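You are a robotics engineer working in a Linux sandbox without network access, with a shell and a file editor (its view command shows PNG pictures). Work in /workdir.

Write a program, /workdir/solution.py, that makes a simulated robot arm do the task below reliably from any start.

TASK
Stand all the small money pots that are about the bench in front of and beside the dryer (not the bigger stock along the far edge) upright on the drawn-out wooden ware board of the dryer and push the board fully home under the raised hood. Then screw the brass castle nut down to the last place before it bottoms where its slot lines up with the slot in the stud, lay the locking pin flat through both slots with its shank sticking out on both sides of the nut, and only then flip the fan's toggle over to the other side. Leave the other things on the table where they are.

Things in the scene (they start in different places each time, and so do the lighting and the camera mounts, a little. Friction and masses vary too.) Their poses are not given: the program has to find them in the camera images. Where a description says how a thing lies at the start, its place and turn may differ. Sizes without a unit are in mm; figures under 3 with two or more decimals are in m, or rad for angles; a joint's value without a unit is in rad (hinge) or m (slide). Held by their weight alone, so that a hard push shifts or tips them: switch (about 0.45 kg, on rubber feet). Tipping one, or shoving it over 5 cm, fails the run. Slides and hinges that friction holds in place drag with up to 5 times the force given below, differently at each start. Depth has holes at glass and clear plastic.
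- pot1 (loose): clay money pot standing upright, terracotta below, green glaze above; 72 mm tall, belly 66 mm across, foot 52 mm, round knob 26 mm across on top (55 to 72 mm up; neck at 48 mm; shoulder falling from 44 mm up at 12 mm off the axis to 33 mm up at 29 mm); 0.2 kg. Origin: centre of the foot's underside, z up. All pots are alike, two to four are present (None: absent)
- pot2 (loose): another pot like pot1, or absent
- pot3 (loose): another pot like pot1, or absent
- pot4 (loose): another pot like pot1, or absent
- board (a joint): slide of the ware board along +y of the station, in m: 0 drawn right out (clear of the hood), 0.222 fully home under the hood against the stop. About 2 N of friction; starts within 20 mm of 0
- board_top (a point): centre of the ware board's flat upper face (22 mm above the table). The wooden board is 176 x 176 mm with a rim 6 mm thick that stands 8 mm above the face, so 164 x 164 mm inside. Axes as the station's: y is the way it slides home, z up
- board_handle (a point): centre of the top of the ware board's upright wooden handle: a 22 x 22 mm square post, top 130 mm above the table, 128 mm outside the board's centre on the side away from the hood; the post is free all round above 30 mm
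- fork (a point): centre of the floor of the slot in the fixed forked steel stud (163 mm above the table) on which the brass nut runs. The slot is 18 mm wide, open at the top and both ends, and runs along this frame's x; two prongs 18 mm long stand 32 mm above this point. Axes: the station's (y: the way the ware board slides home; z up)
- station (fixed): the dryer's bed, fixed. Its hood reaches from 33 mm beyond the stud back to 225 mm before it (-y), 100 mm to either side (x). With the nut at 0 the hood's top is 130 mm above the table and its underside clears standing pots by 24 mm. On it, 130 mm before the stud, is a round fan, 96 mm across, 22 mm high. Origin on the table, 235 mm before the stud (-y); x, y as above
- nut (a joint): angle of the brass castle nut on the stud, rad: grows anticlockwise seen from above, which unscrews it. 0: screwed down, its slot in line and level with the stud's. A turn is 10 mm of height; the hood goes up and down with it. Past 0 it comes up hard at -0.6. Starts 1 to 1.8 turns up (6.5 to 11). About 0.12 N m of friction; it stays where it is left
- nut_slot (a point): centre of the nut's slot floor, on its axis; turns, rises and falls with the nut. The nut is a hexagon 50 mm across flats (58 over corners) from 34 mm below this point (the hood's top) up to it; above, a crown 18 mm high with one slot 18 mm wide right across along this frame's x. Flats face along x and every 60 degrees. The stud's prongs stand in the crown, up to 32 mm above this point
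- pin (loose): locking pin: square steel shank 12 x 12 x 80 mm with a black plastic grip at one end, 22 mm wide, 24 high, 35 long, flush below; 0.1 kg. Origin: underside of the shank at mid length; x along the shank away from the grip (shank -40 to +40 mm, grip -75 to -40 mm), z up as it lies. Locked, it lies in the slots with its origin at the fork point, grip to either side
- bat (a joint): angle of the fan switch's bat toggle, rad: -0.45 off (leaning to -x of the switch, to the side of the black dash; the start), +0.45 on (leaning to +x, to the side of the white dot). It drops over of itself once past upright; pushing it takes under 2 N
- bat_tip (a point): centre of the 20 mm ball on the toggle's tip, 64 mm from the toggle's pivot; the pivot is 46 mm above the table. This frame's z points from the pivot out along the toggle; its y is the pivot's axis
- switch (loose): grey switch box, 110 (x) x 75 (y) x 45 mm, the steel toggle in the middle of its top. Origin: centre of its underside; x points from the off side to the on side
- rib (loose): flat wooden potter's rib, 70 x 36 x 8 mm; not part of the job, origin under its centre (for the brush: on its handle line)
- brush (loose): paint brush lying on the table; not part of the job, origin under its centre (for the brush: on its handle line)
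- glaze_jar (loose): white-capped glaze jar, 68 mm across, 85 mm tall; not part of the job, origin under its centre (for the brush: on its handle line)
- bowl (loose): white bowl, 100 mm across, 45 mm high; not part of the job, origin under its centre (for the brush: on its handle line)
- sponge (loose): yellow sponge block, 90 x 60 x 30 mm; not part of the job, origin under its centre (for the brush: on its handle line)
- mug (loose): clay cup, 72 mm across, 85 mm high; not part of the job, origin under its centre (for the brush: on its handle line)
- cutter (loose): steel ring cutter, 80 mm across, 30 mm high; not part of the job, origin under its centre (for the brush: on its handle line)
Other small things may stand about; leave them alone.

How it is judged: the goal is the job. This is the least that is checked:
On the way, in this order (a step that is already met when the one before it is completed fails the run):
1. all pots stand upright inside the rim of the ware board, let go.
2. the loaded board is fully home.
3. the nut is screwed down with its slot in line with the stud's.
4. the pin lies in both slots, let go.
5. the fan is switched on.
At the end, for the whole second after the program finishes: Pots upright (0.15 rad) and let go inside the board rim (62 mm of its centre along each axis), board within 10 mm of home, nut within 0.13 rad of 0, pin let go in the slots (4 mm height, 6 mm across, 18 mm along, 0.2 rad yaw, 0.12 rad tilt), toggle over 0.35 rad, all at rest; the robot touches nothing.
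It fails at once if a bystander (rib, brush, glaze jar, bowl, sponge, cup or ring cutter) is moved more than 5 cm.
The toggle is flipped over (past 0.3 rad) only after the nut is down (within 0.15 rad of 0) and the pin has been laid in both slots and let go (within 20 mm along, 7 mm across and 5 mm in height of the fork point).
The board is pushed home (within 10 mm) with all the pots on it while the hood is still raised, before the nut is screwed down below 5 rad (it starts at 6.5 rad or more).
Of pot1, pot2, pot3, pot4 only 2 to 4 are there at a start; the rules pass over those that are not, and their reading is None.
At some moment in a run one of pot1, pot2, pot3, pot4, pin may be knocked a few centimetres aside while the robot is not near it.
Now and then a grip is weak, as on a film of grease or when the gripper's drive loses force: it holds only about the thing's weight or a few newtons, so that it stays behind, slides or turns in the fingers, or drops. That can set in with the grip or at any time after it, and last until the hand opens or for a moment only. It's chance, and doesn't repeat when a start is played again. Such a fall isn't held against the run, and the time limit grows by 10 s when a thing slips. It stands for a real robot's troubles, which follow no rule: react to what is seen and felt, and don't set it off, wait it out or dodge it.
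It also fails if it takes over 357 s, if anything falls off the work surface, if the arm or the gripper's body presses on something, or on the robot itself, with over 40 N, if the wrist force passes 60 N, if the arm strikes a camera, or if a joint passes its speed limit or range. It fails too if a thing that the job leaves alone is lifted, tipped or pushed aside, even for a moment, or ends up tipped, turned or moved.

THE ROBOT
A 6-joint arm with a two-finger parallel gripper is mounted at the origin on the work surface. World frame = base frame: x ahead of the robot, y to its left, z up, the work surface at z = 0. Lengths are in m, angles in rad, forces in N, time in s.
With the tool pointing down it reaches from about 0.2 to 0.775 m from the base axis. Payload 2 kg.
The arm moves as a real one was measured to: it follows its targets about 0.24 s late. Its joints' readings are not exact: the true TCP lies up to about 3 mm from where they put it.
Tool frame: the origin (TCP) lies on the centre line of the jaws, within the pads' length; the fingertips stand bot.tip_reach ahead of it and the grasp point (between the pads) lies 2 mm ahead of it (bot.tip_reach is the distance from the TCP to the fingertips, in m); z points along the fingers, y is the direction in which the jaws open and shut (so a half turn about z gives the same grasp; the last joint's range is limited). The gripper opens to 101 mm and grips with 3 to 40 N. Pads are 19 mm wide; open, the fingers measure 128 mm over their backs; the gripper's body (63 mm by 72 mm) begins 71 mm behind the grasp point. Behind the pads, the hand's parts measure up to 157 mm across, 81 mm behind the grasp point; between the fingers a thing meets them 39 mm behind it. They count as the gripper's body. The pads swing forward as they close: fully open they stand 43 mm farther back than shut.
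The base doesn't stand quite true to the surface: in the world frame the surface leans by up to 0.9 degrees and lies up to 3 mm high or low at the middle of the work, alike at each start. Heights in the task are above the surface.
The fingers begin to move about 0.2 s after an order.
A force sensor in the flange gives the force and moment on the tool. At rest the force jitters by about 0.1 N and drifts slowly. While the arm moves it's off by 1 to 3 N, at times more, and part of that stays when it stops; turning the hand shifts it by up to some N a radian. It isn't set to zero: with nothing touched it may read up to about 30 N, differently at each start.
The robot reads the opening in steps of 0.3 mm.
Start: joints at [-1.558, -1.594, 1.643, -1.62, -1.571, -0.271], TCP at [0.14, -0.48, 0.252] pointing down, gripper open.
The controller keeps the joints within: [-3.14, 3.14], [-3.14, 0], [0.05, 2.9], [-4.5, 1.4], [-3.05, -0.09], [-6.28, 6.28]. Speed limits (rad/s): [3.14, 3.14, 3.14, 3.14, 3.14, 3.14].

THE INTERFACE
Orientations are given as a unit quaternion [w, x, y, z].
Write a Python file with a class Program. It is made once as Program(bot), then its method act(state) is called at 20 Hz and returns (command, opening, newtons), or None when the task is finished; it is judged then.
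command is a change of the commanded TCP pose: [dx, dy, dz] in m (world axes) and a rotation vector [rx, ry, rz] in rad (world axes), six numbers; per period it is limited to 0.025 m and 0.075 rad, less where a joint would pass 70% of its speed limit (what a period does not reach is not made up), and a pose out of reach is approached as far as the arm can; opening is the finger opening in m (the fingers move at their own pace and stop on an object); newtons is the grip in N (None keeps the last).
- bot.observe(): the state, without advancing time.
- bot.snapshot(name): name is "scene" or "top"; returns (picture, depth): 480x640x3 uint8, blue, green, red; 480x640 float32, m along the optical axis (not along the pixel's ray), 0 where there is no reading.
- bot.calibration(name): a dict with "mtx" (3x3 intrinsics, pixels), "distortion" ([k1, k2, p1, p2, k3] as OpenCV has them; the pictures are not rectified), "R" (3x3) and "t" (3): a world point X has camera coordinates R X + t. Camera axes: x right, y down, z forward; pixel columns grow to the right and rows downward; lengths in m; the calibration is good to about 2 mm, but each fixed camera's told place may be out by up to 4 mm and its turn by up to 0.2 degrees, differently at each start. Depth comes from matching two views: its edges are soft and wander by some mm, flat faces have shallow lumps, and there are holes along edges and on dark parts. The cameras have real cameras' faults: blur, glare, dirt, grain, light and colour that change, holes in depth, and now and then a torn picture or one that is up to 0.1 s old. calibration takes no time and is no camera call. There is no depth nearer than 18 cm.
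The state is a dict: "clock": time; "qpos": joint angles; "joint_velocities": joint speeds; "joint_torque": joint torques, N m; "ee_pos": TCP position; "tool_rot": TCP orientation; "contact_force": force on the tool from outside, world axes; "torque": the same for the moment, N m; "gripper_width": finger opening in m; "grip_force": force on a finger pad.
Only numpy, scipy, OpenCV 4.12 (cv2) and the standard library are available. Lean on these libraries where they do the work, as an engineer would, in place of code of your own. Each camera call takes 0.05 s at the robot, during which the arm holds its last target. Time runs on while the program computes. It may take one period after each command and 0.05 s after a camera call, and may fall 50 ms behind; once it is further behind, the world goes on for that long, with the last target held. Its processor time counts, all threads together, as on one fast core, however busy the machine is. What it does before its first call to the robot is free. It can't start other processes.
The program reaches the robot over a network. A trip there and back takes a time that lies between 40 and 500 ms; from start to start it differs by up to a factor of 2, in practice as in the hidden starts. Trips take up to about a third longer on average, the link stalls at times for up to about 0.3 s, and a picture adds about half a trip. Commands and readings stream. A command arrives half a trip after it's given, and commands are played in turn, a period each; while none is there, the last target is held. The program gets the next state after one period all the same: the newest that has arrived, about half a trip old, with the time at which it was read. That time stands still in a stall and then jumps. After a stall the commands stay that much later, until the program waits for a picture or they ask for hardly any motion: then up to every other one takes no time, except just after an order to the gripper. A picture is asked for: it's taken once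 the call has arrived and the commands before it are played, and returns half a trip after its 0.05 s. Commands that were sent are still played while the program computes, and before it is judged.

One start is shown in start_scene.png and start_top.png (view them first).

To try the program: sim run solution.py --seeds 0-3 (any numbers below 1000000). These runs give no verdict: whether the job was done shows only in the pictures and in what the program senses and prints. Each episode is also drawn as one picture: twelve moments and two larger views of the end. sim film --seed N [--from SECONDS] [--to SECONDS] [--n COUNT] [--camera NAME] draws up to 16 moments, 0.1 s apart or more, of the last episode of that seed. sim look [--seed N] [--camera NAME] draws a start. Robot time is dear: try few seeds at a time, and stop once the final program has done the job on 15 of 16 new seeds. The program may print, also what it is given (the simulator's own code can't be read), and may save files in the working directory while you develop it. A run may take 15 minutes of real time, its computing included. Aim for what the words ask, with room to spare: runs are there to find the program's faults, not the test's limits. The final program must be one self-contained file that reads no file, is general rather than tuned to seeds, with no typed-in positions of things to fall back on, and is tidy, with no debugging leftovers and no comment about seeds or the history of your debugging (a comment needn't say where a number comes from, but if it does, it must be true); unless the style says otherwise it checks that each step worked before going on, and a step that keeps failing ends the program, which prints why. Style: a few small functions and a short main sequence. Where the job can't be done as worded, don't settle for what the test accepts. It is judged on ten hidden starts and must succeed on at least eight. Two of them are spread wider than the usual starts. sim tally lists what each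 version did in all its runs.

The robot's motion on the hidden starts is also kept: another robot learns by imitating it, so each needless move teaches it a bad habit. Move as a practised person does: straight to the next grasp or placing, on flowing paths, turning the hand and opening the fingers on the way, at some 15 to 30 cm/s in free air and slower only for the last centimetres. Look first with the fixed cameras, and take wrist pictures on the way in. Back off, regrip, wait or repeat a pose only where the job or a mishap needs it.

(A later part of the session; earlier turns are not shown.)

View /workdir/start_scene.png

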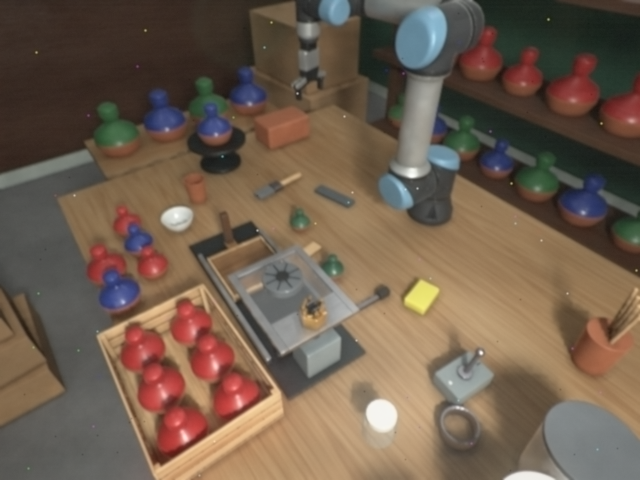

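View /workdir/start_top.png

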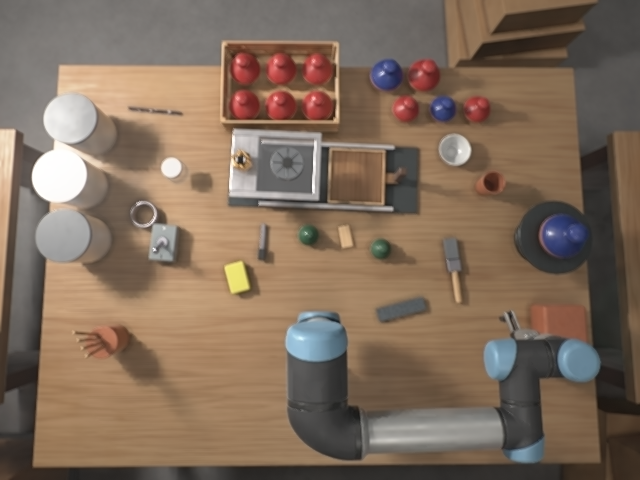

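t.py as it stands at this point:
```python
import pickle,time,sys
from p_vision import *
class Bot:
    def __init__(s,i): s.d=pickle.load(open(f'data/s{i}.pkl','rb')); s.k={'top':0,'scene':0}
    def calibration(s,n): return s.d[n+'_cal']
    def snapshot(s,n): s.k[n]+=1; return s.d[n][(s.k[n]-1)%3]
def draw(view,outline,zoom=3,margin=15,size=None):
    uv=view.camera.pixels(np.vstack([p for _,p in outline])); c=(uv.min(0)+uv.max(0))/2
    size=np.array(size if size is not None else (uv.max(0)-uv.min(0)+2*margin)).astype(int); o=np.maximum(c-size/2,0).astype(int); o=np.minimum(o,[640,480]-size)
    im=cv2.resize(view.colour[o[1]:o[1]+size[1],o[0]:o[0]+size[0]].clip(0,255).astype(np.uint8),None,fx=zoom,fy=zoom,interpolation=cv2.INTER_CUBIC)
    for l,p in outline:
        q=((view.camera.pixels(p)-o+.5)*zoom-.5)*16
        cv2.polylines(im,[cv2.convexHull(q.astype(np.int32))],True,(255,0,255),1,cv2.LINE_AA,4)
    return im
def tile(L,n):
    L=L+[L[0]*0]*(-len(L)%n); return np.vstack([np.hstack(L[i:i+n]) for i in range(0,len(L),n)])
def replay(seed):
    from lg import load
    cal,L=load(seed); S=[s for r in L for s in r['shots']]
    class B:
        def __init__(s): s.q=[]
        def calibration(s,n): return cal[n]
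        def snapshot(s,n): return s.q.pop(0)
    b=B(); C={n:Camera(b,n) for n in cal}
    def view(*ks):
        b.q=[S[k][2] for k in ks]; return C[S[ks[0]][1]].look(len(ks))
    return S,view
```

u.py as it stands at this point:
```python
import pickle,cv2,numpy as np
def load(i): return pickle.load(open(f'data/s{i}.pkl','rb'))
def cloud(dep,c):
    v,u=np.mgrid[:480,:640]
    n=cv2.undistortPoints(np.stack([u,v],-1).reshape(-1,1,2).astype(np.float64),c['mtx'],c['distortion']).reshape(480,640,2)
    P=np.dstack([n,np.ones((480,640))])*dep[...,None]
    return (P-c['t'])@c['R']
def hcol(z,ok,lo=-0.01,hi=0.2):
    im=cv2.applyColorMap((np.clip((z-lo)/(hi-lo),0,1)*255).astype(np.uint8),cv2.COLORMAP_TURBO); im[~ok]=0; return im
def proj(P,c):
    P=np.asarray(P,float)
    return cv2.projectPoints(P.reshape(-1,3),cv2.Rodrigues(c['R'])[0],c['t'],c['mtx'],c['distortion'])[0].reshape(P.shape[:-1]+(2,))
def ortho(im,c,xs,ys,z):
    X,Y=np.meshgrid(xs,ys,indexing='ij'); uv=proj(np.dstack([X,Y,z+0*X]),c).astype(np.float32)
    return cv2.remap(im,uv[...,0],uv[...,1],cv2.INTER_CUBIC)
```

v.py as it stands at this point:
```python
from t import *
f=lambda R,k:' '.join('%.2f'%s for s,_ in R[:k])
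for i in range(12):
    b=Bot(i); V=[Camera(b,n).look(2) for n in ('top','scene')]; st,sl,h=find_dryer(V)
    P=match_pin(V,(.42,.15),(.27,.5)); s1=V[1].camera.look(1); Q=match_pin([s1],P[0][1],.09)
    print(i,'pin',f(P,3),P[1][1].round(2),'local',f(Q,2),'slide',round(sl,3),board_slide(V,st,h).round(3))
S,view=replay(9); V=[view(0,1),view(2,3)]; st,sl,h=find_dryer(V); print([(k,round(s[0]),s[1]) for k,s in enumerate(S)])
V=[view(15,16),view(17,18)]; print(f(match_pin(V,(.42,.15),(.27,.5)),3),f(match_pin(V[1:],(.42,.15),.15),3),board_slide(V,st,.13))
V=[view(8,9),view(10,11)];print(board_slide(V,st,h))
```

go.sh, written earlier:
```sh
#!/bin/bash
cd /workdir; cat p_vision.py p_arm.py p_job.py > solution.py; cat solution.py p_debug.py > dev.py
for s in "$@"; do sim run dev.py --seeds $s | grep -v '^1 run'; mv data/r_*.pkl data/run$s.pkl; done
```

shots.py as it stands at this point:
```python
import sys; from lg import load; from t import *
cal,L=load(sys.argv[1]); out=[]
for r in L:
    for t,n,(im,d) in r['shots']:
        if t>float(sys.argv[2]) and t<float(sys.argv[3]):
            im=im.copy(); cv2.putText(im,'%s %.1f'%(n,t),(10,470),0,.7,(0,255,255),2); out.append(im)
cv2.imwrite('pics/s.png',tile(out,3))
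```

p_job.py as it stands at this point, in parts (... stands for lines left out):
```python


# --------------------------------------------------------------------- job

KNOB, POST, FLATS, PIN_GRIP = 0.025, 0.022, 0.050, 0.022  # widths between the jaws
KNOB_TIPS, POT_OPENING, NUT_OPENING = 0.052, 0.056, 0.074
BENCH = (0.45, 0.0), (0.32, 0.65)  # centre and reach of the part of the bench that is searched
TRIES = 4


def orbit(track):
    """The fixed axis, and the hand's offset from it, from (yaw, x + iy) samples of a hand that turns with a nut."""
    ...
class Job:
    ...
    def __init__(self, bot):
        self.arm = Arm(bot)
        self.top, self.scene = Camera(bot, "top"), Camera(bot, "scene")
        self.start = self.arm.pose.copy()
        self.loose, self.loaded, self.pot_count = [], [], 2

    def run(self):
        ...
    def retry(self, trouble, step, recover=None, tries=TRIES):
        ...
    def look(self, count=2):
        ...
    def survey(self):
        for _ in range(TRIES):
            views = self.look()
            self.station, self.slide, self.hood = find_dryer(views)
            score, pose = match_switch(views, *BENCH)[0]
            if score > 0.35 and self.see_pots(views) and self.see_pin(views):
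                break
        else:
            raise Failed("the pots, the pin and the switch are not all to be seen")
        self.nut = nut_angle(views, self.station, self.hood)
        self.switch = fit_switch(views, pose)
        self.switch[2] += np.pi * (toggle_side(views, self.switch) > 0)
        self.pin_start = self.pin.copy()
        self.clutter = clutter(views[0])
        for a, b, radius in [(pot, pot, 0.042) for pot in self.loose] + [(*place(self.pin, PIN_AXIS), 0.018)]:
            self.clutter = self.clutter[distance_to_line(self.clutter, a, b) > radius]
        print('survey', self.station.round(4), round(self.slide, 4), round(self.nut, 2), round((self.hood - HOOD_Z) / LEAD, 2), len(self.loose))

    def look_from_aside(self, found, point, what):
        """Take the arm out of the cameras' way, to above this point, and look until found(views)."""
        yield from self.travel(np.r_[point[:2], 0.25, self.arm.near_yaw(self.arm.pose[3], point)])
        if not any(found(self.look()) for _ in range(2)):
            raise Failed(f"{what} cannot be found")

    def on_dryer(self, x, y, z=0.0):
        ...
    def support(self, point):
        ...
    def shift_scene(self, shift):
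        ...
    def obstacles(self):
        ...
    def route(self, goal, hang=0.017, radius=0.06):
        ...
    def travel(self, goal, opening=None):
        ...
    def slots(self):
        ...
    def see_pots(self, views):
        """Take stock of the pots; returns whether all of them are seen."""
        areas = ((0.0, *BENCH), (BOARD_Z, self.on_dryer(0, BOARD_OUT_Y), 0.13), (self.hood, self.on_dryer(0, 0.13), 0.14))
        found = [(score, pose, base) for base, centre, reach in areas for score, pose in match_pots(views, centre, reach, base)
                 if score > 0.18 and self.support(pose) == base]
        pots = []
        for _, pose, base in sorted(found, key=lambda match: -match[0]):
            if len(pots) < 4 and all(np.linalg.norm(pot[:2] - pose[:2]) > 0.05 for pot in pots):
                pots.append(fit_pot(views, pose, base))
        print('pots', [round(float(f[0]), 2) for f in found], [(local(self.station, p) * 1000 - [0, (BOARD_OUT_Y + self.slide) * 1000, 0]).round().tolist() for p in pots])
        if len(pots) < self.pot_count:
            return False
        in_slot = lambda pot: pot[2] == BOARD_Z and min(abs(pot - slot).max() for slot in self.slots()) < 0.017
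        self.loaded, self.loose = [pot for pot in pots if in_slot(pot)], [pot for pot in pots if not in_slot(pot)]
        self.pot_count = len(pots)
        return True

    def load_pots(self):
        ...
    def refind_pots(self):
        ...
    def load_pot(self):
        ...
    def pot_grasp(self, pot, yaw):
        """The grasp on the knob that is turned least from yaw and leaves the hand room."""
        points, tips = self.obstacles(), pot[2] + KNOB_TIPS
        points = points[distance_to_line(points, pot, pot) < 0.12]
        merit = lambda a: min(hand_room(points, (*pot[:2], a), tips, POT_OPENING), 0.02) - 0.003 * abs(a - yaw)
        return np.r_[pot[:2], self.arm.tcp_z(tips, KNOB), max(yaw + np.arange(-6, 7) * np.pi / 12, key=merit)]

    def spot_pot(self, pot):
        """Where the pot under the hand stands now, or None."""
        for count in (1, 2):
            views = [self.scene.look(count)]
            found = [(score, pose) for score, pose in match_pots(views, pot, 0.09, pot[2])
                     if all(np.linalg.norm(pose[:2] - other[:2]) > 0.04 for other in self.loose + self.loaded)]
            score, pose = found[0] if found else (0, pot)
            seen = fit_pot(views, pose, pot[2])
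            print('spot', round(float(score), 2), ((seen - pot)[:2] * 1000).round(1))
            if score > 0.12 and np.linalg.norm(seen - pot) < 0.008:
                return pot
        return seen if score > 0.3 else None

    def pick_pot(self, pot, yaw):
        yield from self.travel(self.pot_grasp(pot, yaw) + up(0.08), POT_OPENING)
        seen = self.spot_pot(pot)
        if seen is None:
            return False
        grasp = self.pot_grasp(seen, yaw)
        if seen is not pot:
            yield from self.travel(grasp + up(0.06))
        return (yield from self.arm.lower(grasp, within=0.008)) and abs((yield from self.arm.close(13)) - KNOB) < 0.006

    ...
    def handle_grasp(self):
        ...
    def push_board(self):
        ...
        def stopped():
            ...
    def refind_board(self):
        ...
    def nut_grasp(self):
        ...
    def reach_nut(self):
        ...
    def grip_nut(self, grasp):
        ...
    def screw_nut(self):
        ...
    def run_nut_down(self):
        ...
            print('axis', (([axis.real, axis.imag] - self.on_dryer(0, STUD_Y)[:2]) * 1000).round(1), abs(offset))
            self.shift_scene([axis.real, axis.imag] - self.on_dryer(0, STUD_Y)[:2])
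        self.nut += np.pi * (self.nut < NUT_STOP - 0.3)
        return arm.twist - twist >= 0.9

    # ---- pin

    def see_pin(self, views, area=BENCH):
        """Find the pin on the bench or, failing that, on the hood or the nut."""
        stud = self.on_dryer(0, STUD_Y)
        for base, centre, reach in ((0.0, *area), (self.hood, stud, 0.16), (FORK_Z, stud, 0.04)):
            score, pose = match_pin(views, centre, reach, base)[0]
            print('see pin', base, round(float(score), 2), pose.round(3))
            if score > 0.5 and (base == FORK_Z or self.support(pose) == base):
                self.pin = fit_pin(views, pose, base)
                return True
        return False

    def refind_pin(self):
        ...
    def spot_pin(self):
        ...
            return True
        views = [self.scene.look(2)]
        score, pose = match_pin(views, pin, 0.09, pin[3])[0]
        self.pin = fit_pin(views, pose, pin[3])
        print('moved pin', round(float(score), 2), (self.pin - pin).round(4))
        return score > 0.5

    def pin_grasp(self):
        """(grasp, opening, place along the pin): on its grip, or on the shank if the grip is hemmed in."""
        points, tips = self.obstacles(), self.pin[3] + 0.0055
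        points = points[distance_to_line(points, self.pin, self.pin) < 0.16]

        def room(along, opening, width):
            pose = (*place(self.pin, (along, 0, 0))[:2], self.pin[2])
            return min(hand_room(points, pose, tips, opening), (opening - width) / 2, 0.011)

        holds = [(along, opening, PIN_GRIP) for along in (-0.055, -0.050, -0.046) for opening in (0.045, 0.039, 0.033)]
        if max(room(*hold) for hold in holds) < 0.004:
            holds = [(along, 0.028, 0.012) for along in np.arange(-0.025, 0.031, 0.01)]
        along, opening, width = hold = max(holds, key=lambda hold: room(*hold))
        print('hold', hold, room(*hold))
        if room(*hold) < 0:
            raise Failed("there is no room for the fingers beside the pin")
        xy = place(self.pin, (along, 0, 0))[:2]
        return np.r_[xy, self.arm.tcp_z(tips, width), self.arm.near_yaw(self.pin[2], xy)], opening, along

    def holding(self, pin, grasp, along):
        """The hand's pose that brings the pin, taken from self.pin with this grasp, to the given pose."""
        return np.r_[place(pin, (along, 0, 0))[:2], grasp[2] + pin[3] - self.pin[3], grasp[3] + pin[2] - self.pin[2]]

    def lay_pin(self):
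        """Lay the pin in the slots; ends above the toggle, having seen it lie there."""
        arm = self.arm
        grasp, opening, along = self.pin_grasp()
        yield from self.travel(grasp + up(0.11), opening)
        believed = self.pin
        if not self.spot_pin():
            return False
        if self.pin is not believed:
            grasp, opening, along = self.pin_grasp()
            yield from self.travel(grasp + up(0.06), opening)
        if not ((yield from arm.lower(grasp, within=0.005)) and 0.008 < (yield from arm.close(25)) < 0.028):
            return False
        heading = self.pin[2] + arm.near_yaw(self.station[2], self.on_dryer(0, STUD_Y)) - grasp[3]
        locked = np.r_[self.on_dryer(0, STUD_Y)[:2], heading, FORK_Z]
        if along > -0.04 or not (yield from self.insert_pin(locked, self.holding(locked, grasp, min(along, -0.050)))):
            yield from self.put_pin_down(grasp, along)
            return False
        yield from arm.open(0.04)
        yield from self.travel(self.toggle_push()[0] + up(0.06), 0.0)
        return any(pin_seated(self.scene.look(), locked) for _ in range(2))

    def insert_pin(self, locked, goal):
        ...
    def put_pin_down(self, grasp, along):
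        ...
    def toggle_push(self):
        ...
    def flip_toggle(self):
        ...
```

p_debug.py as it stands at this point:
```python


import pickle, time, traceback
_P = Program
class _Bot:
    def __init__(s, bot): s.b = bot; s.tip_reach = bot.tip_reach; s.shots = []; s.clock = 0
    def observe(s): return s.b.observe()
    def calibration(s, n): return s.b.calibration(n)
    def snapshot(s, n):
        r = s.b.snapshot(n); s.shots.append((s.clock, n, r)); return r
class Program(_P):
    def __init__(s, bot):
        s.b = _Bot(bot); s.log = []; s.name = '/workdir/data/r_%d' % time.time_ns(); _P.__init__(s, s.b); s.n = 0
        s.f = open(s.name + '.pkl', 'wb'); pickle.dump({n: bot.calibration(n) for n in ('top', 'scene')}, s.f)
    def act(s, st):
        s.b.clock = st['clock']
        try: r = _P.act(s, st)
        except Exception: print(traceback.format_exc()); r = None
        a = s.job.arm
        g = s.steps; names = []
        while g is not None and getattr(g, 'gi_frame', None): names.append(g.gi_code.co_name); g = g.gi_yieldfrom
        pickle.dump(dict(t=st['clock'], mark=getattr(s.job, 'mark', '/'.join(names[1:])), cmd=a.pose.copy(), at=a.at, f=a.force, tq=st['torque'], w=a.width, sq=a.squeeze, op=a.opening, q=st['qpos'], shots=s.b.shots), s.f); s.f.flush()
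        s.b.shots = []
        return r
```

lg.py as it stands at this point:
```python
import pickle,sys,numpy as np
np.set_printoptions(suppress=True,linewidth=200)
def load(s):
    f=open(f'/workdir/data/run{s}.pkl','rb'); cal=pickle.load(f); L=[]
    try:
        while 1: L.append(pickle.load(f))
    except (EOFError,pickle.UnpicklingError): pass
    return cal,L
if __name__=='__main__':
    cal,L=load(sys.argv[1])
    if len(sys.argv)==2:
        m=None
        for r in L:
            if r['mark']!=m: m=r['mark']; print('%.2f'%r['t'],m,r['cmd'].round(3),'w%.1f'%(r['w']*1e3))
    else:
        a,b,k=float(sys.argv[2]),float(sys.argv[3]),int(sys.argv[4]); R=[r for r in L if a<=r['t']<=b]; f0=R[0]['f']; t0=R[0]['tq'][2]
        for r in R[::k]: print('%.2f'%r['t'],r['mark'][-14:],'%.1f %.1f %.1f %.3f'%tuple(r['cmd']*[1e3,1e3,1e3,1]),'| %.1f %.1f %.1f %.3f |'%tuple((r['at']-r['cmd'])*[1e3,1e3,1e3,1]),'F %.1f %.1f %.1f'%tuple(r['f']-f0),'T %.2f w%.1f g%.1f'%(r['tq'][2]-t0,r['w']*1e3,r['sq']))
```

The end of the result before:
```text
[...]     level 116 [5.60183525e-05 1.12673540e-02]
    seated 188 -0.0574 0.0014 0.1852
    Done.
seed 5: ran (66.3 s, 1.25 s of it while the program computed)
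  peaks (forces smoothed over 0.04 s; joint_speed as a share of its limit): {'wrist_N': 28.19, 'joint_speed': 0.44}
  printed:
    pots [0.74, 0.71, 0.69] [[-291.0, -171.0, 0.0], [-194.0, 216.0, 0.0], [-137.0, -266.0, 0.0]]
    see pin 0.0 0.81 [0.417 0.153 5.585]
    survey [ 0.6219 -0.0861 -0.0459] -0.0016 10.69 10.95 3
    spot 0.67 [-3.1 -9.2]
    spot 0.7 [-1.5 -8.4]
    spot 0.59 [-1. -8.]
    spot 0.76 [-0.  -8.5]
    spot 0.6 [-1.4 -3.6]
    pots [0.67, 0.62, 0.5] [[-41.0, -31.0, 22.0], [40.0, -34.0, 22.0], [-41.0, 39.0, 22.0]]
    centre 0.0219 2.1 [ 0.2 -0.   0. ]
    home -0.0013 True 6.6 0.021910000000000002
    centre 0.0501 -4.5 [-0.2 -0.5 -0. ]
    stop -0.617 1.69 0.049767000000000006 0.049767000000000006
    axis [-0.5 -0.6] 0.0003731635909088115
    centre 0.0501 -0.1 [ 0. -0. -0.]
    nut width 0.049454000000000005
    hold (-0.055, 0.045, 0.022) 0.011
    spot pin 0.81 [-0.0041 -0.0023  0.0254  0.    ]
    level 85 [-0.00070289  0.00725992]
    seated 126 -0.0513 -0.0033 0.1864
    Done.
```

```bash
cd /workdir; ls -la data/run3.pkl; cat > v.py <<'E'
from t import *; from u import hcol
S,view=replay(3); V=[view(0,1),view(2,3)]; st,sl,h=find_dryer(V); print([(k,round(s[0]),s[1]) for k,s in enumerate(S)])
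o=[]
for v in (V[0],view(15,16),view(17,18),view(10),view(19,20)):
    ol=posed((.384,.273,0),PIN); u,w=v.camera.pixels(np.array([.37,.273,0])).astype(int); sl=np.s_[w-45:w+45,u-45:u+45]
    o.append(cv2.resize(np.vstack([v.colour[sl].clip(0,255).astype(np.uint8),hcol(v.height,~v.hole,-.01,.05)[sl]]),None,fx=4,fy=4,interpolation=2))
cv2.imwrite('pics/s.png',np.hstack(o))
E
python3 v.py
```

View /workdir/pics/s.png

```text
-rw-r--r-- 1 agent agent 67108864 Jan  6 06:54 data/run3.pkl
[(0, 0, 'top'), (1, 0, 'top'), (2, 0, 'scene'), (3, 0, 'scene'), (4, 4, 'scene'), (5, 11, 'scene'), (6, 17, 'scene'), (7, 24, 'scene'), (8, 31, 'top'), (9, 31, 'scene'), (10, 56, 'scene'), (11, 56, 'scene'), (12, 56, 'scene'), (13, 58, 'scene'), (14, 58, 'scene'), (15, 60, 'top'), (16, 60, 'top'), (17, 60, 'scene'), (18, 60, 'scene'), (19, 64, 'scene'), (20, 64, 'scene'), (21, 64, 'scene'), (22, 66, 'scene'), (23, 66, 'scene'), (24, 69, 'top'), (25, 69, 'top'), (26, 69, 'scene'), (27, 69, 'scene')]
```

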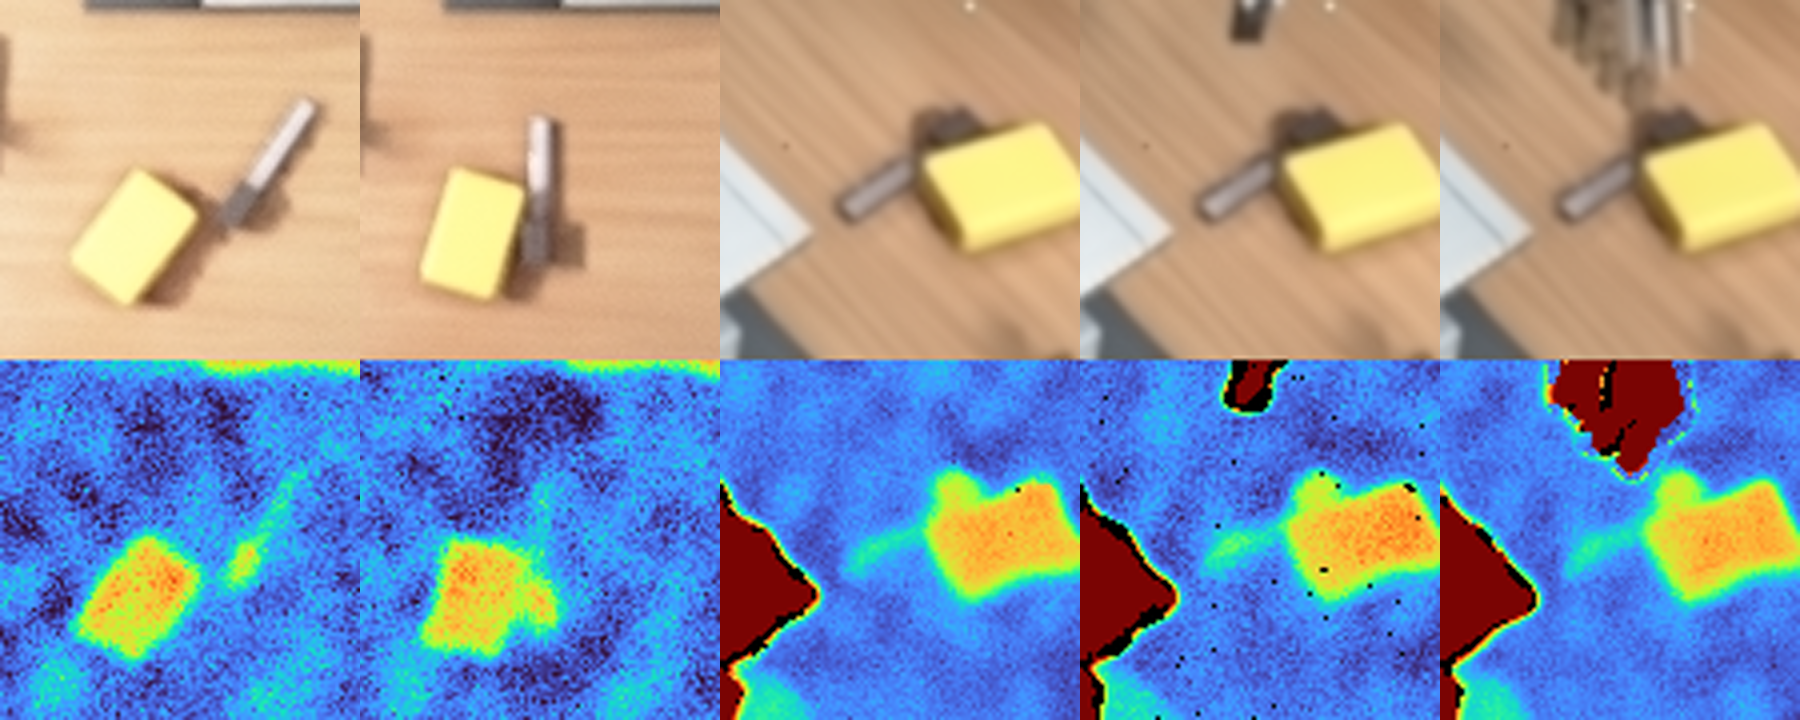

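```bash
cd /workdir; python3 - <<'E'
s=open('p_job.py').read()
def rep(a,b):
    global s
    assert a in s,a
    s=s.replace(a,b)
def between(a,b,new):
    global s
    i=s.index(a); j=s.index(b,i); s=s[:i]+new+s[j:]
rep("self.see_pots(views) and self.see_pin(views):","self.see_pots(views) and self.see_pin(views, BENCH):")
between("        self.clutter = clutter(views[0])","        print('survey'","        self.map_clutter(views[0], 2.0)\n")
rep("self.loose, self.loaded, self.pot_count = [], [], 2","self.loose, self.loaded, self.pot_count = [], [], 2\n        self.clutter = np.empty((0, 3))")
rep("    def look_from_aside",'''    def map_clutter(self, view, radius):
        """Note what else stands on the bench, within this radius of the pin."""
        points = clutter(view)
        for a, b, size in [(pot, pot, 0.042) for pot in self.loose] + [(*place(self.pin, PIN_AXIS), 0.018)]:
            points = points[distance_to_line(points, a, b) > size]
        near = lambda points: distance_to_line(points, self.pin, self.pin) < radius
        self.clutter = np.vstack([self.clutter[~near(self.clutter)], points[near(points)]])

    def look_from_aside''')
rep('''        """Take the arm out of the cameras' way, to above this point, and look until found(views)."""''','''        """Take the arm out of the cameras' way, to above this point; returns views in which found(views)."""''')
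rep('''        if not any(found(self.look()) for _ in range(2)):
            raise Failed(f"{what} cannot be found")
''','''        yield from self.arm.settle(0.02)
        for _ in range(3):
            views = self.look()
            if found(views):
                return views
        raise Failed(f"{what} cannot be found")
''')
rep("        self.pot_count = len(pots)\n","        self.pot_count, self.pots_view = len(pots), views[-1]\n")
between("    def spot_pot","    def pick_pot",'''    def spot_pot(self, pot):
        """Where the pot under the hand stands now, or None."""
        bias = np.clip(fit_pot([self.pots_view], pot, pot[2]) - pot, -0.008, 0.008)
        for count in (1, 2):
            views = [self.scene.look(count)]
            found = [(score, pose) for score, pose in match_pots(views, pot, 0.11, pot[2])
                     if all(np.linalg.norm(pose[:2] - other[:2]) > 0.04 for other in self.loose + self.loaded)]
            score, pose = found[0] if found else (0, pot)
            seen = fit_pot(views, pose, pot[2]) - bias
            print('spot', round(float(score), 2), ((seen - pot)[:2] * 1000).round(1), (bias * 1000).round(1))
            if score > 0.12 and np.linalg.norm(seen - pot) < 0.006:
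                return pot
        return seen if score > 0.4 else None

''')
between("    def see_pin","    def pin_grasp",'''    def see_pin(self, views, area, sure=0.45):
        """Find the pin: in this area of the bench or, once it has been carried, on the hood or the nut."""
        stud = self.on_dryer(0, STUD_Y)
        places = [(0.0, *area)] + [(self.hood, stud, 0.16), (FORK_Z, stud, 0.04)] * (self.hood == HOOD_Z)
        found = [(score, pose, base) for base, centre, reach in places for score, pose in match_pin(views, centre, reach, base)
                 if score > sure and base in (FORK_Z, self.support(pose))]
        print('see pin', [(round(float(s), 2), p.round(3).tolist(), b) for s, p, b in found])
        if found:
            _, pose, base = max(found, key=lambda match: match[0])
            self.pin, self.pin_view = fit_pin(views, pose, base), views[-1]
        return bool(found)

    def refind_pin(self):
        yield from self.arm.open(0.044)
        yield from self.arm.rise(max(0.2 - self.arm.pose[2], 0.04))
        area = self.pin, 0.2
        if not self.see_pin([self.scene.look(2)], area, 0.6):
            yield from self.pin_from_aside(area)

    def pin_from_aside(self, area):
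        point = self.pin[:2] + (0.05, -0.27)
        views = yield from self.look_from_aside(lambda views: self.see_pin(views, area, 0.42), point, "the pin")
        self.map_clutter(views[0], 0.13)

    def pin_unmoved(self):
        """Whether the pin looks to the scene camera as it did when it was found."""
        pin, sightings = self.pin, []
        for view in (self.pin_view, self.scene.look()):
            score, pose = match_pin([view], pin, 0.015, pin[3], pin[2] + np.array([-0.15, 0, 0.15]))[0]
            sightings.append((score, place(fit_pin([view], pose, pin[3]), PIN_AXIS)))
        (before, was), (score, now) = sightings
        print('spot pin', round(float(before), 2), round(float(score), 2), ((now - was) * 1000).round(1).tolist())
        return score > before - 0.3 and np.linalg.norm(now - was, axis=1).max() < 0.007

    def reach_pin(self):
        """Go above the pin, following it if it has been knocked aside."""
        grasp, opening, _ = self.pin_grasp()
        yield from self.travel(grasp + up(0.11), opening)
        if self.pin_unmoved():
            return
        area = self.pin, 0.13
        if not self.see_pin([self.scene.look(2)], area, 0.6) or self.pin_holds()[0][0] < 0.010:
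            yield from self.pin_from_aside(area)
        grasp, opening, _ = self.pin_grasp()
        yield from self.travel(grasp + up(0.06), opening)

''')
between("    def pin_grasp","    def holding",'''    def pin_holds(self):
        """The roomiest (room, place along the pin, opening) for holding it by the grip, and by the shank."""
        points = self.obstacles()
        points = points[distance_to_line(points, self.pin, self.pin) < 0.16]

        def hold(along, opening, width):
            pose = (*place(self.pin, (along, 0, 0))[:2], self.pin[2])
            return min(hand_room(points, pose, self.pin[3] + PIN_TIPS, opening), (opening - width) / 2, 0.011), along, opening

        grip = [hold(along, opening, PIN_GRIP) for along in (-0.055, -0.050, -0.046) for opening in (0.045, 0.039, 0.033)]
        shank = [hold(along, opening, 0.012) for along in np.arange(-0.02, 0.031, 0.01) for opening in (0.034, 0.026)]
        return [max(holds, key=lambda hold: hold[0]) for holds in (grip, shank)]

    def pin_grasp(self):
        """(grasp, opening, place along the pin): on its grip, or on the shank if the grip is hemmed in."""
        grip, shank = self.pin_holds()
        room, along, opening = grip if grip[0] > min(0.004, shank[0]) else shank
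        xy = place(self.pin, (along, 0, 0))[:2]
        z = self.arm.tcp_z(self.pin[3] + PIN_TIPS, PIN_GRIP)
        print('hold', round(room, 4), along, opening)
        if room < -0.002:
            raise Failed("there is no room for the fingers beside the pin")
        return np.r_[xy, z, self.arm.near_yaw(self.pin[2], xy)], opening, along

''')
between('''        grasp, opening, along = self.pin_grasp()
        yield from self.travel(grasp + up(0.11), opening)
        believed''',"        if not ((yield from arm.lower(grasp, within=0.005))",'''        yield from self.reach_pin()
        grasp, _, along = self.pin_grasp()
''')
rep("KNOB_TIPS, POT_OPENING, NUT_OPENING = 0.052, 0.056, 0.074","KNOB_TIPS, PIN_TIPS = 0.052, 0.0055  # fingertips above the thing's underside\nPOT_OPENING, NUT_OPENING = 0.056, 0.074")
open('p_job.py','w').write(s)
s=open('p_debug.py').read()
rep("s.shots.append((s.clock, n, r)); return r","f = '/workdir/data/shot_%d.npz' % time.time_ns(); np.savez(f, r[0], r[1]); s.shots.append((s.clock, n, f)); return r")
open('p_debug.py','w').write(s)
s=open('lg.py').read()
rep("    return cal,L","""    if shots:
        for r in L: r['shots']=[(t,n,tuple(np.load(f).values()) if isinstance(f,str) else f) for t,n,f in r['shots']]
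    return cal,L""")
rep("def load(s):","def load(s,shots=True):")
open('lg.py','w').write(s)
E
df -h . | tail -1; ./go.sh 3 6 8 10| grep -v drawn
```

```text
/dev/vda        252G  2.7G   79G   4% /
seed 3: ran (84.27 s, 2.38 s of it while the program computed)
  peaks (forces smoothed over 0.04 s; joint_speed as a share of its limit): {'wrist_N': 32.95, 'joint_speed': 0.44}
  printed:
    pots [0.79, 0.74, 0.69, 0.59] [[-221.0, -274.0, 0.0], [-140.0, -403.0, 0.0], [-237.0, -170.0, 0.0], [-168.0, 78.0, 0.0]]
    see pin [(0.77, [0.405, 0.192, 5.76], 0.0)]
    survey [0.6178 0.0622 0.0116] 0.0153 8.24 8.38 4
    spot 0.74 [ 0.1 -0.5] [ 0.5 -2.4  0. ]
    spot 0.41 [-0.4  0.2] [ 1.1 -2.9  0. ]
    spot 0.74 [-0.5 -0.5] [ 0.1 -1.6  0. ]
    spot 0.7 [-0.2 -0.2] [ 0.9 -1.7  0. ]
    pots [0.66, 0.55, 0.53, 0.38] [[38.0, -39.0, 22.0], [-42.0, 40.0, 22.0], [37.0, 39.0, 22.0], [-41.0, -40.0, 22.0]]
    centre 0.0219 13.2 [1.4 0.  0. ]
    home -0.0011 True 4.2 0.021910000000000002
    centre 0.0504 -4.6 [-0.3  0.7 -0. ]
    stop -0.627 1.97 0.049767000000000006 0.049767000000000006
    axis [-1.   0.5] 0.0009855074685606005
    centre 0.0501 1.2 [-0.1  0.   0. ]
    nut width 0.049454000000000005
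    hold 0.011 -0.055 0.045
    spot pin 0.7 -0.3 [[-16.9, 55.3, 0.0], [-40.8, 27.4, 0.0]]
    see pin []
    see pin []
    see pin [(0.5, [0.385, 0.271, 0.0], 0.0)]
    hold 0.011 0.009999999999999998 0.034
    hold 0.011 0.009999999999999998 0.034
    68.5 s: the pin does not lie in the slots yet
    see pin [(0.8, [0.403, 0.19, 0.0], 0.0)]
    hold 0.011 -0.055 0.045
    spot pin 0.79 0.78 [[-0.1, 0.3, 0.0], [-0.1, -0.3, 0.0]]
    hold 0.011 -0.055 0.045
    level 116 [0.0003721  0.00941667]
    seated 200 -0.0561 0.0004 0.1853
    Done.
seed 6: ran (62.15 s, 1.56 s of it while the program computed)
  peaks (forces smoothed over 0.04 s; joint_speed as a share of its limit): {'wrist_N': 22.99, 'joint_speed': 0.44}
  printed:
    pots [0.65, 0.62, 0.6] [[-95.0, -384.0, 0.0], [-180.0, -276.0, 0.0], [-176.0, 70.0, 0.0]]
    see pin [(0.86, [0.351, 0.312, 0.175], 0.0)]
    survey [ 0.6054 -0.0037 -0.0238] 0.0138 8.41 9.13 3
    spot 0.53 [0.6 1.4] [-1.9 -5.6  0. ]
    spot 0.34 [-0.7  0. ] [-1.4 -6.8  0. ]
    spot 0.45 [-0.3 -0.4] [-1.1 -6.4  0. ]
    pots [0.71, 0.49, 0.45] [[38.0, -42.0, 22.0], [-39.0, -44.0, 22.0], [-42.0, 41.0, 22.0]]
    centre 0.0219 -11.1 [-0.8  0.  -0. ]
    home -0.0009 True 9.9 0.021910000000000002
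    centre 0.0507 3.9 [ 0.4 -0.6  0. ]
    stop -0.649 1.13 0.05008 0.05008
    axis [ 1.2 -0.4] 0.000780199524589514
    centre 0.0498 0.5 [-0.  0.  0.]
    nut width 0.049454000000000005
    hold 0.011 -0.055 0.045
    spot pin 0.85 0.88 [[-2.0, -0.9, 0.0], [-2.2, 0.2, 0.0]]
    hold 0.011 -0.055 0.045
    level 107 [0.00073192 0.0102316 ]
    seated 153 -0.0528 0.0002 0.1867
    Done.
seed 8: ran (64.98 s, 1.39 s of it while the program computed)
  peaks (forces smoothed over 0.04 s; joint_speed as a share of its limit): {'wrist_N': 24.74, 'joint_speed': 0.44}
  printed:
    pots [0.76, 0.75, 0.72, 0.71] [[-348.0, -172.0, 0.0], [-198.0, 64.0, 0.0], [-198.0, -101.0, 0.0], [-85.0, -275.0, 0.0]]
    see pin [(0.73, [0.426, 0.204, 5.934], 0.0)]
    survey [ 0.6271 -0.0089  0.057 ] 0.0067 7.66 6.88 4
    spot 0.74 [ 0.1 -0. ] [-1.  -4.5  0. ]
    spot 0.57 [-0.  0.] [ 0.7 -2.5  0. ]
    spot 0.75 [-0.   0.2] [ 0.4 -3.   0. ]
    spot 0.65 [0.9 0.3] [-1.2 -4.9  0. ]
    pots [0.65, 0.61, 0.56, 0.46] [[-40.0, -40.0, 22.0], [39.0, -38.0, 22.0], [-39.0, 41.0, 22.0], [43.0, 55.0, 22.0]]
    centre 0.0219 -1.5 [-0.1 -0.  -0. ]
    home -0.0036 True 4.5 0.021910000000000002
    centre 0.0513 -6.5 [ 0.1  1.  -0. ]
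    stop -0.677 1.86 0.050706 0.050706
    axis [0.6 1.3] 0.00019327157295732128
    centre 0.0498 1.3 [-0.  0.  0.]
    nut width 0.049454000000000005
    hold 0.011 -0.055 0.045
    spot pin 0.67 0.65 [[0.2, -0.1, 0.0], [0.2, 0.1, 0.0]]
    hold 0.011 -0.055 0.045
    level 104 [0.00105109 0.01015228]
    seated 136 -0.052 0.0018 0.1851
    Done.
seed 10: ran (67.11 s, 1.11 s of it while the program computed)
  peaks (forces smoothed over 0.04 s; joint_speed as a share of its limit): {'wrist_N': 24.33, 'joint_speed': 0.44}
  printed:
    pots [0.79, 0.72, 0.71, 0.7] [[-215.0, -12.0, 0.0], [-262.0, -154.0, 0.0], [-182.0, 172.0, 0.0], [-108.0, -339.0, 0.0]]
    see pin [(0.83, [0.426, 0.147, 5.934], 0.0)]
    survey [ 0.6366 -0.014  -0.0718] 0.0105 6.91 7.3 4
    spot 0.77 [-0.1  0.2] [ 0.4 -2.6  0. ]
    spot 0.61 [0.3 0.7] [ 1.3 -2.6  0. ]
    spot 0.76 [-0.2 -0.3] [ 0.8 -1.5  0. ]
    spot 0.7 [ 0.5 -0.1] [ 0.3 -3.   0. ]
    pots [0.66, 0.53, 0.51, 0.5] [[52.0, -37.0, 22.0], [36.0, 39.0, 22.0], [-44.0, 41.0, 22.0], [-26.0, -45.0, 22.0]]
    centre 0.0238 20.3 [ 3.  -0.2  0. ]
    home -0.0015 True 8.8 0.021910000000000002
    centre 0.0538 13.6 [-2.5 -1.5  0. ]
    stop -0.713 1.97 0.051332 0.051332
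    axis [ 0.4 -4.2] 0.003890297780216508
    centre 0.0498 0.4 [ 0. -0. -0.]
    nut width 0.049454000000000005
    hold 0.011 -0.055 0.045
    spot pin 0.8 0.76 [[0.3, 0.5, 0.0], [0.2, 0.1, 0.0]]
    hold 0.011 -0.055 0.045
    level 119 [0.00267805 0.0098313 ]
    seated 164 -0.052 0.0029 0.1875
    Done.
```

```bash
cd /workdir; cat > v.py <<'E'
from t import *
o=[]
for seed in (8,10):
    S,view=replay(seed); V=[view(0,1),view(2,3)]; st,sl,h=find_dryer(V)
    k=[i for i,s in enumerate(S) if s[1]=='top'][2]; W=[view(k),view(k+1)]
    for sc,p in match_pots(W,place(st,(0,BOARD_OUT_Y,0)),.1,BOARD_Z)[:4]:
        print(seed,[((local(st,q)-[0,BOARD_OUT_Y+sl,0])*1000)[:2].round().tolist() for q in (np.r_[p[:2],0],fit_pot(W,p,BOARD_Z),fit_pot(W[:1],p,BOARD_Z),fit_pot(W[1:],p,BOARD_Z))])
    ol=[x for i in (-1,1) for j in (-1,1) for x in posed((*place(st,(.04*i,BOARD_OUT_Y+sl+.04*j,0))[:2],0),POT[1:],BOARD_Z)]
    o+=[draw(v,ol,5,size=(100,100)) for v in W]
cv2.imwrite('pics/s.png',tile(o,4))
E
python3 v.py; python3 lg.py 10 | grep -E 'close|open' | head -8
```

View /workdir/pics/s.png

```text
8 [[-41.0, -37.0], [-40.0, -40.0], [-39.0, -41.0], [-40.0, -40.0]]
8 [[37.0, -36.0], [39.0, -38.0], [39.0, -37.0], [40.0, -41.0]]
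8 [[-39.0, 41.0], [-39.0, 41.0], [-40.0, 41.0], [-38.0, 36.0]]
8 [[43.0, 54.0], [43.0, 55.0], [44.0, 56.0], [40.0, 52.0]]
10 [[53.0, -40.0], [52.0, -37.0], [52.0, -37.0], [52.0, -39.0]]
10 [[35.0, 40.0], [36.0, 39.0], [35.0, 40.0], [36.0, 36.0]]
10 [[-46.0, 37.0], [-44.0, 41.0], [-44.0, 41.0], [-41.0, 43.0]]
10 [[-25.0, -42.0], [-26.0, -45.0], [-27.0, -44.0], [-25.0, -46.0]]
4.69 load_pots/load_pot/pick_pot/close/until [ 0.357 -0.255  0.067 -1.643] w56.0
8.00 load_pots/load_pot/open/until [ 0.672 -0.083  0.09  -1.643] w25.0
11.39 load_pots/load_pot/pick_pot/close/until [ 0.459  0.064  0.067 -1.643] w56.0
15.00 load_pots/load_pot/open/until [ 0.666 -0.163  0.09  -1.643] w25.0
18.18 load_pots/load_pot/pick_pot/close/until [ 0.414 -0.117  0.067 -1.643] w56.0
20.84 load_pots/load_pot/open/until [ 0.586 -0.157  0.09  -1.643] w25.0
24.28 load_pots/load_pot/pick_pot/close/until [ 0.497 -0.45   0.067 -1.643] w56.0
27.93 load_pots/load_pot/open/until [ 0.592 -0.078  0.09  -1.643] w25.0
```

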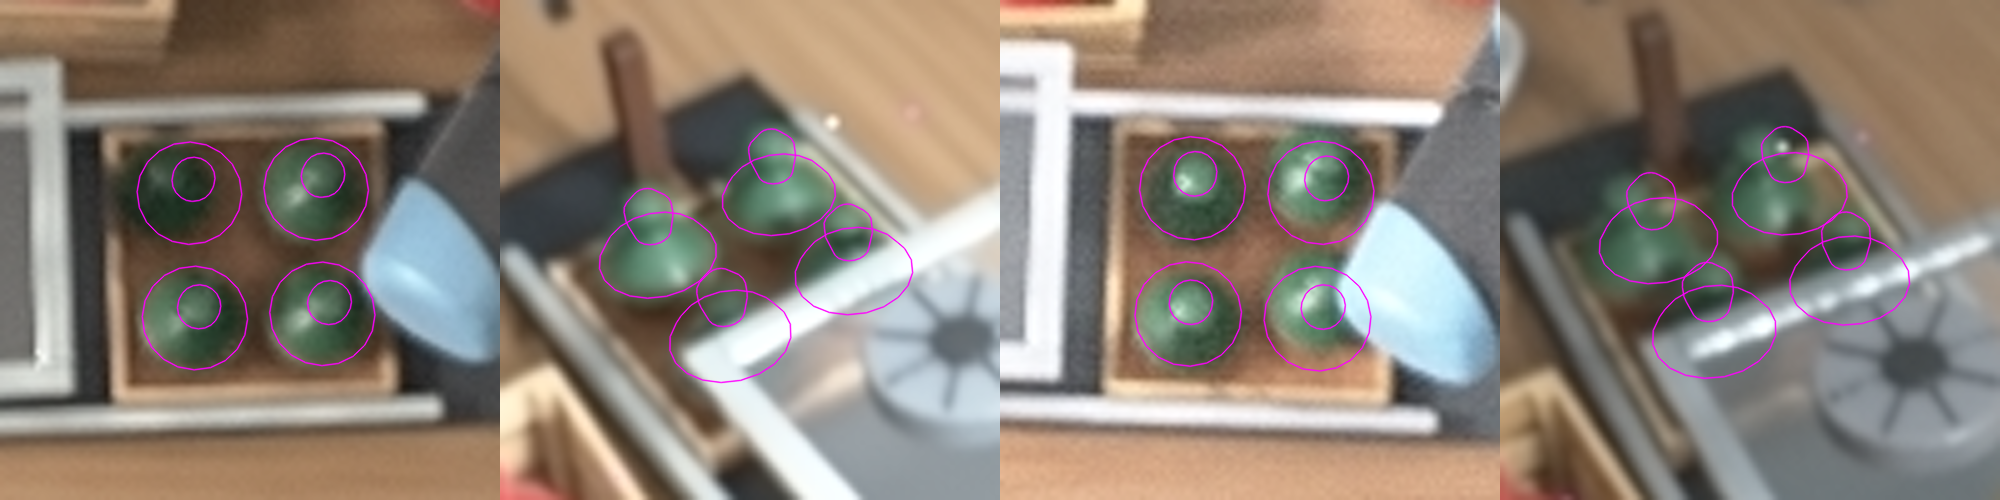

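```bash
cd /workdir; cat > v.py <<'E'
from t import *
for seed in (8,10,6,3):
    S,view=replay(seed); V=[view(0,1),view(2,3)]; st,sl,h=find_dryer(V)
    k=[i for i,s in enumerate(S) if s[1]=='top'][2]
    for j in range(4,k):
        W=[view(j)]
        print(seed,round(S[j][0]),[(round(float(sc),2),((local(st,np.r_[p[:2],0])-[0,BOARD_OUT_Y+sl,0])*1000)[:2].round().tolist()) for sc,p in match_pots(W,place(st,(0,BOARD_OUT_Y,0)),.08,BOARD_Z)[:5] if sc>0.05])
E
python3 v.py
```

```text
8 3 []
8 10 [(0.37, [39.0, 39.0])]
8 16 [(0.59, [40.0, -39.0]), (0.38, [39.0, 36.0])]
8 22 [(0.7, [-38.0, -35.0]), (0.63, [40.0, -36.0]), (0.2, [42.0, 48.0])]
10 3 []
10 10 [(0.28, [35.0, 40.0])]
10 17 [(0.63, [38.0, -38.0]), (0.31, [36.0, 37.0])]
10 23 [(0.72, [-28.0, -43.0]), (0.58, [56.0, -40.0]), (0.3, [36.0, 37.0])]
6 4 []
6 10 [(0.71, [43.0, -37.0])]
6 16 [(0.73, [43.0, -37.0]), (0.62, [-36.0, -33.0])]
3 4 []
3 11 [(0.37, [40.0, 41.0])]
3 17 [(0.64, [42.0, -49.0]), (0.37, [40.0, 38.0])]
3 24 [(0.7, [-39.0, -36.0]), (0.66, [42.0, -46.0]), (0.38, [43.0, 44.0])]
```

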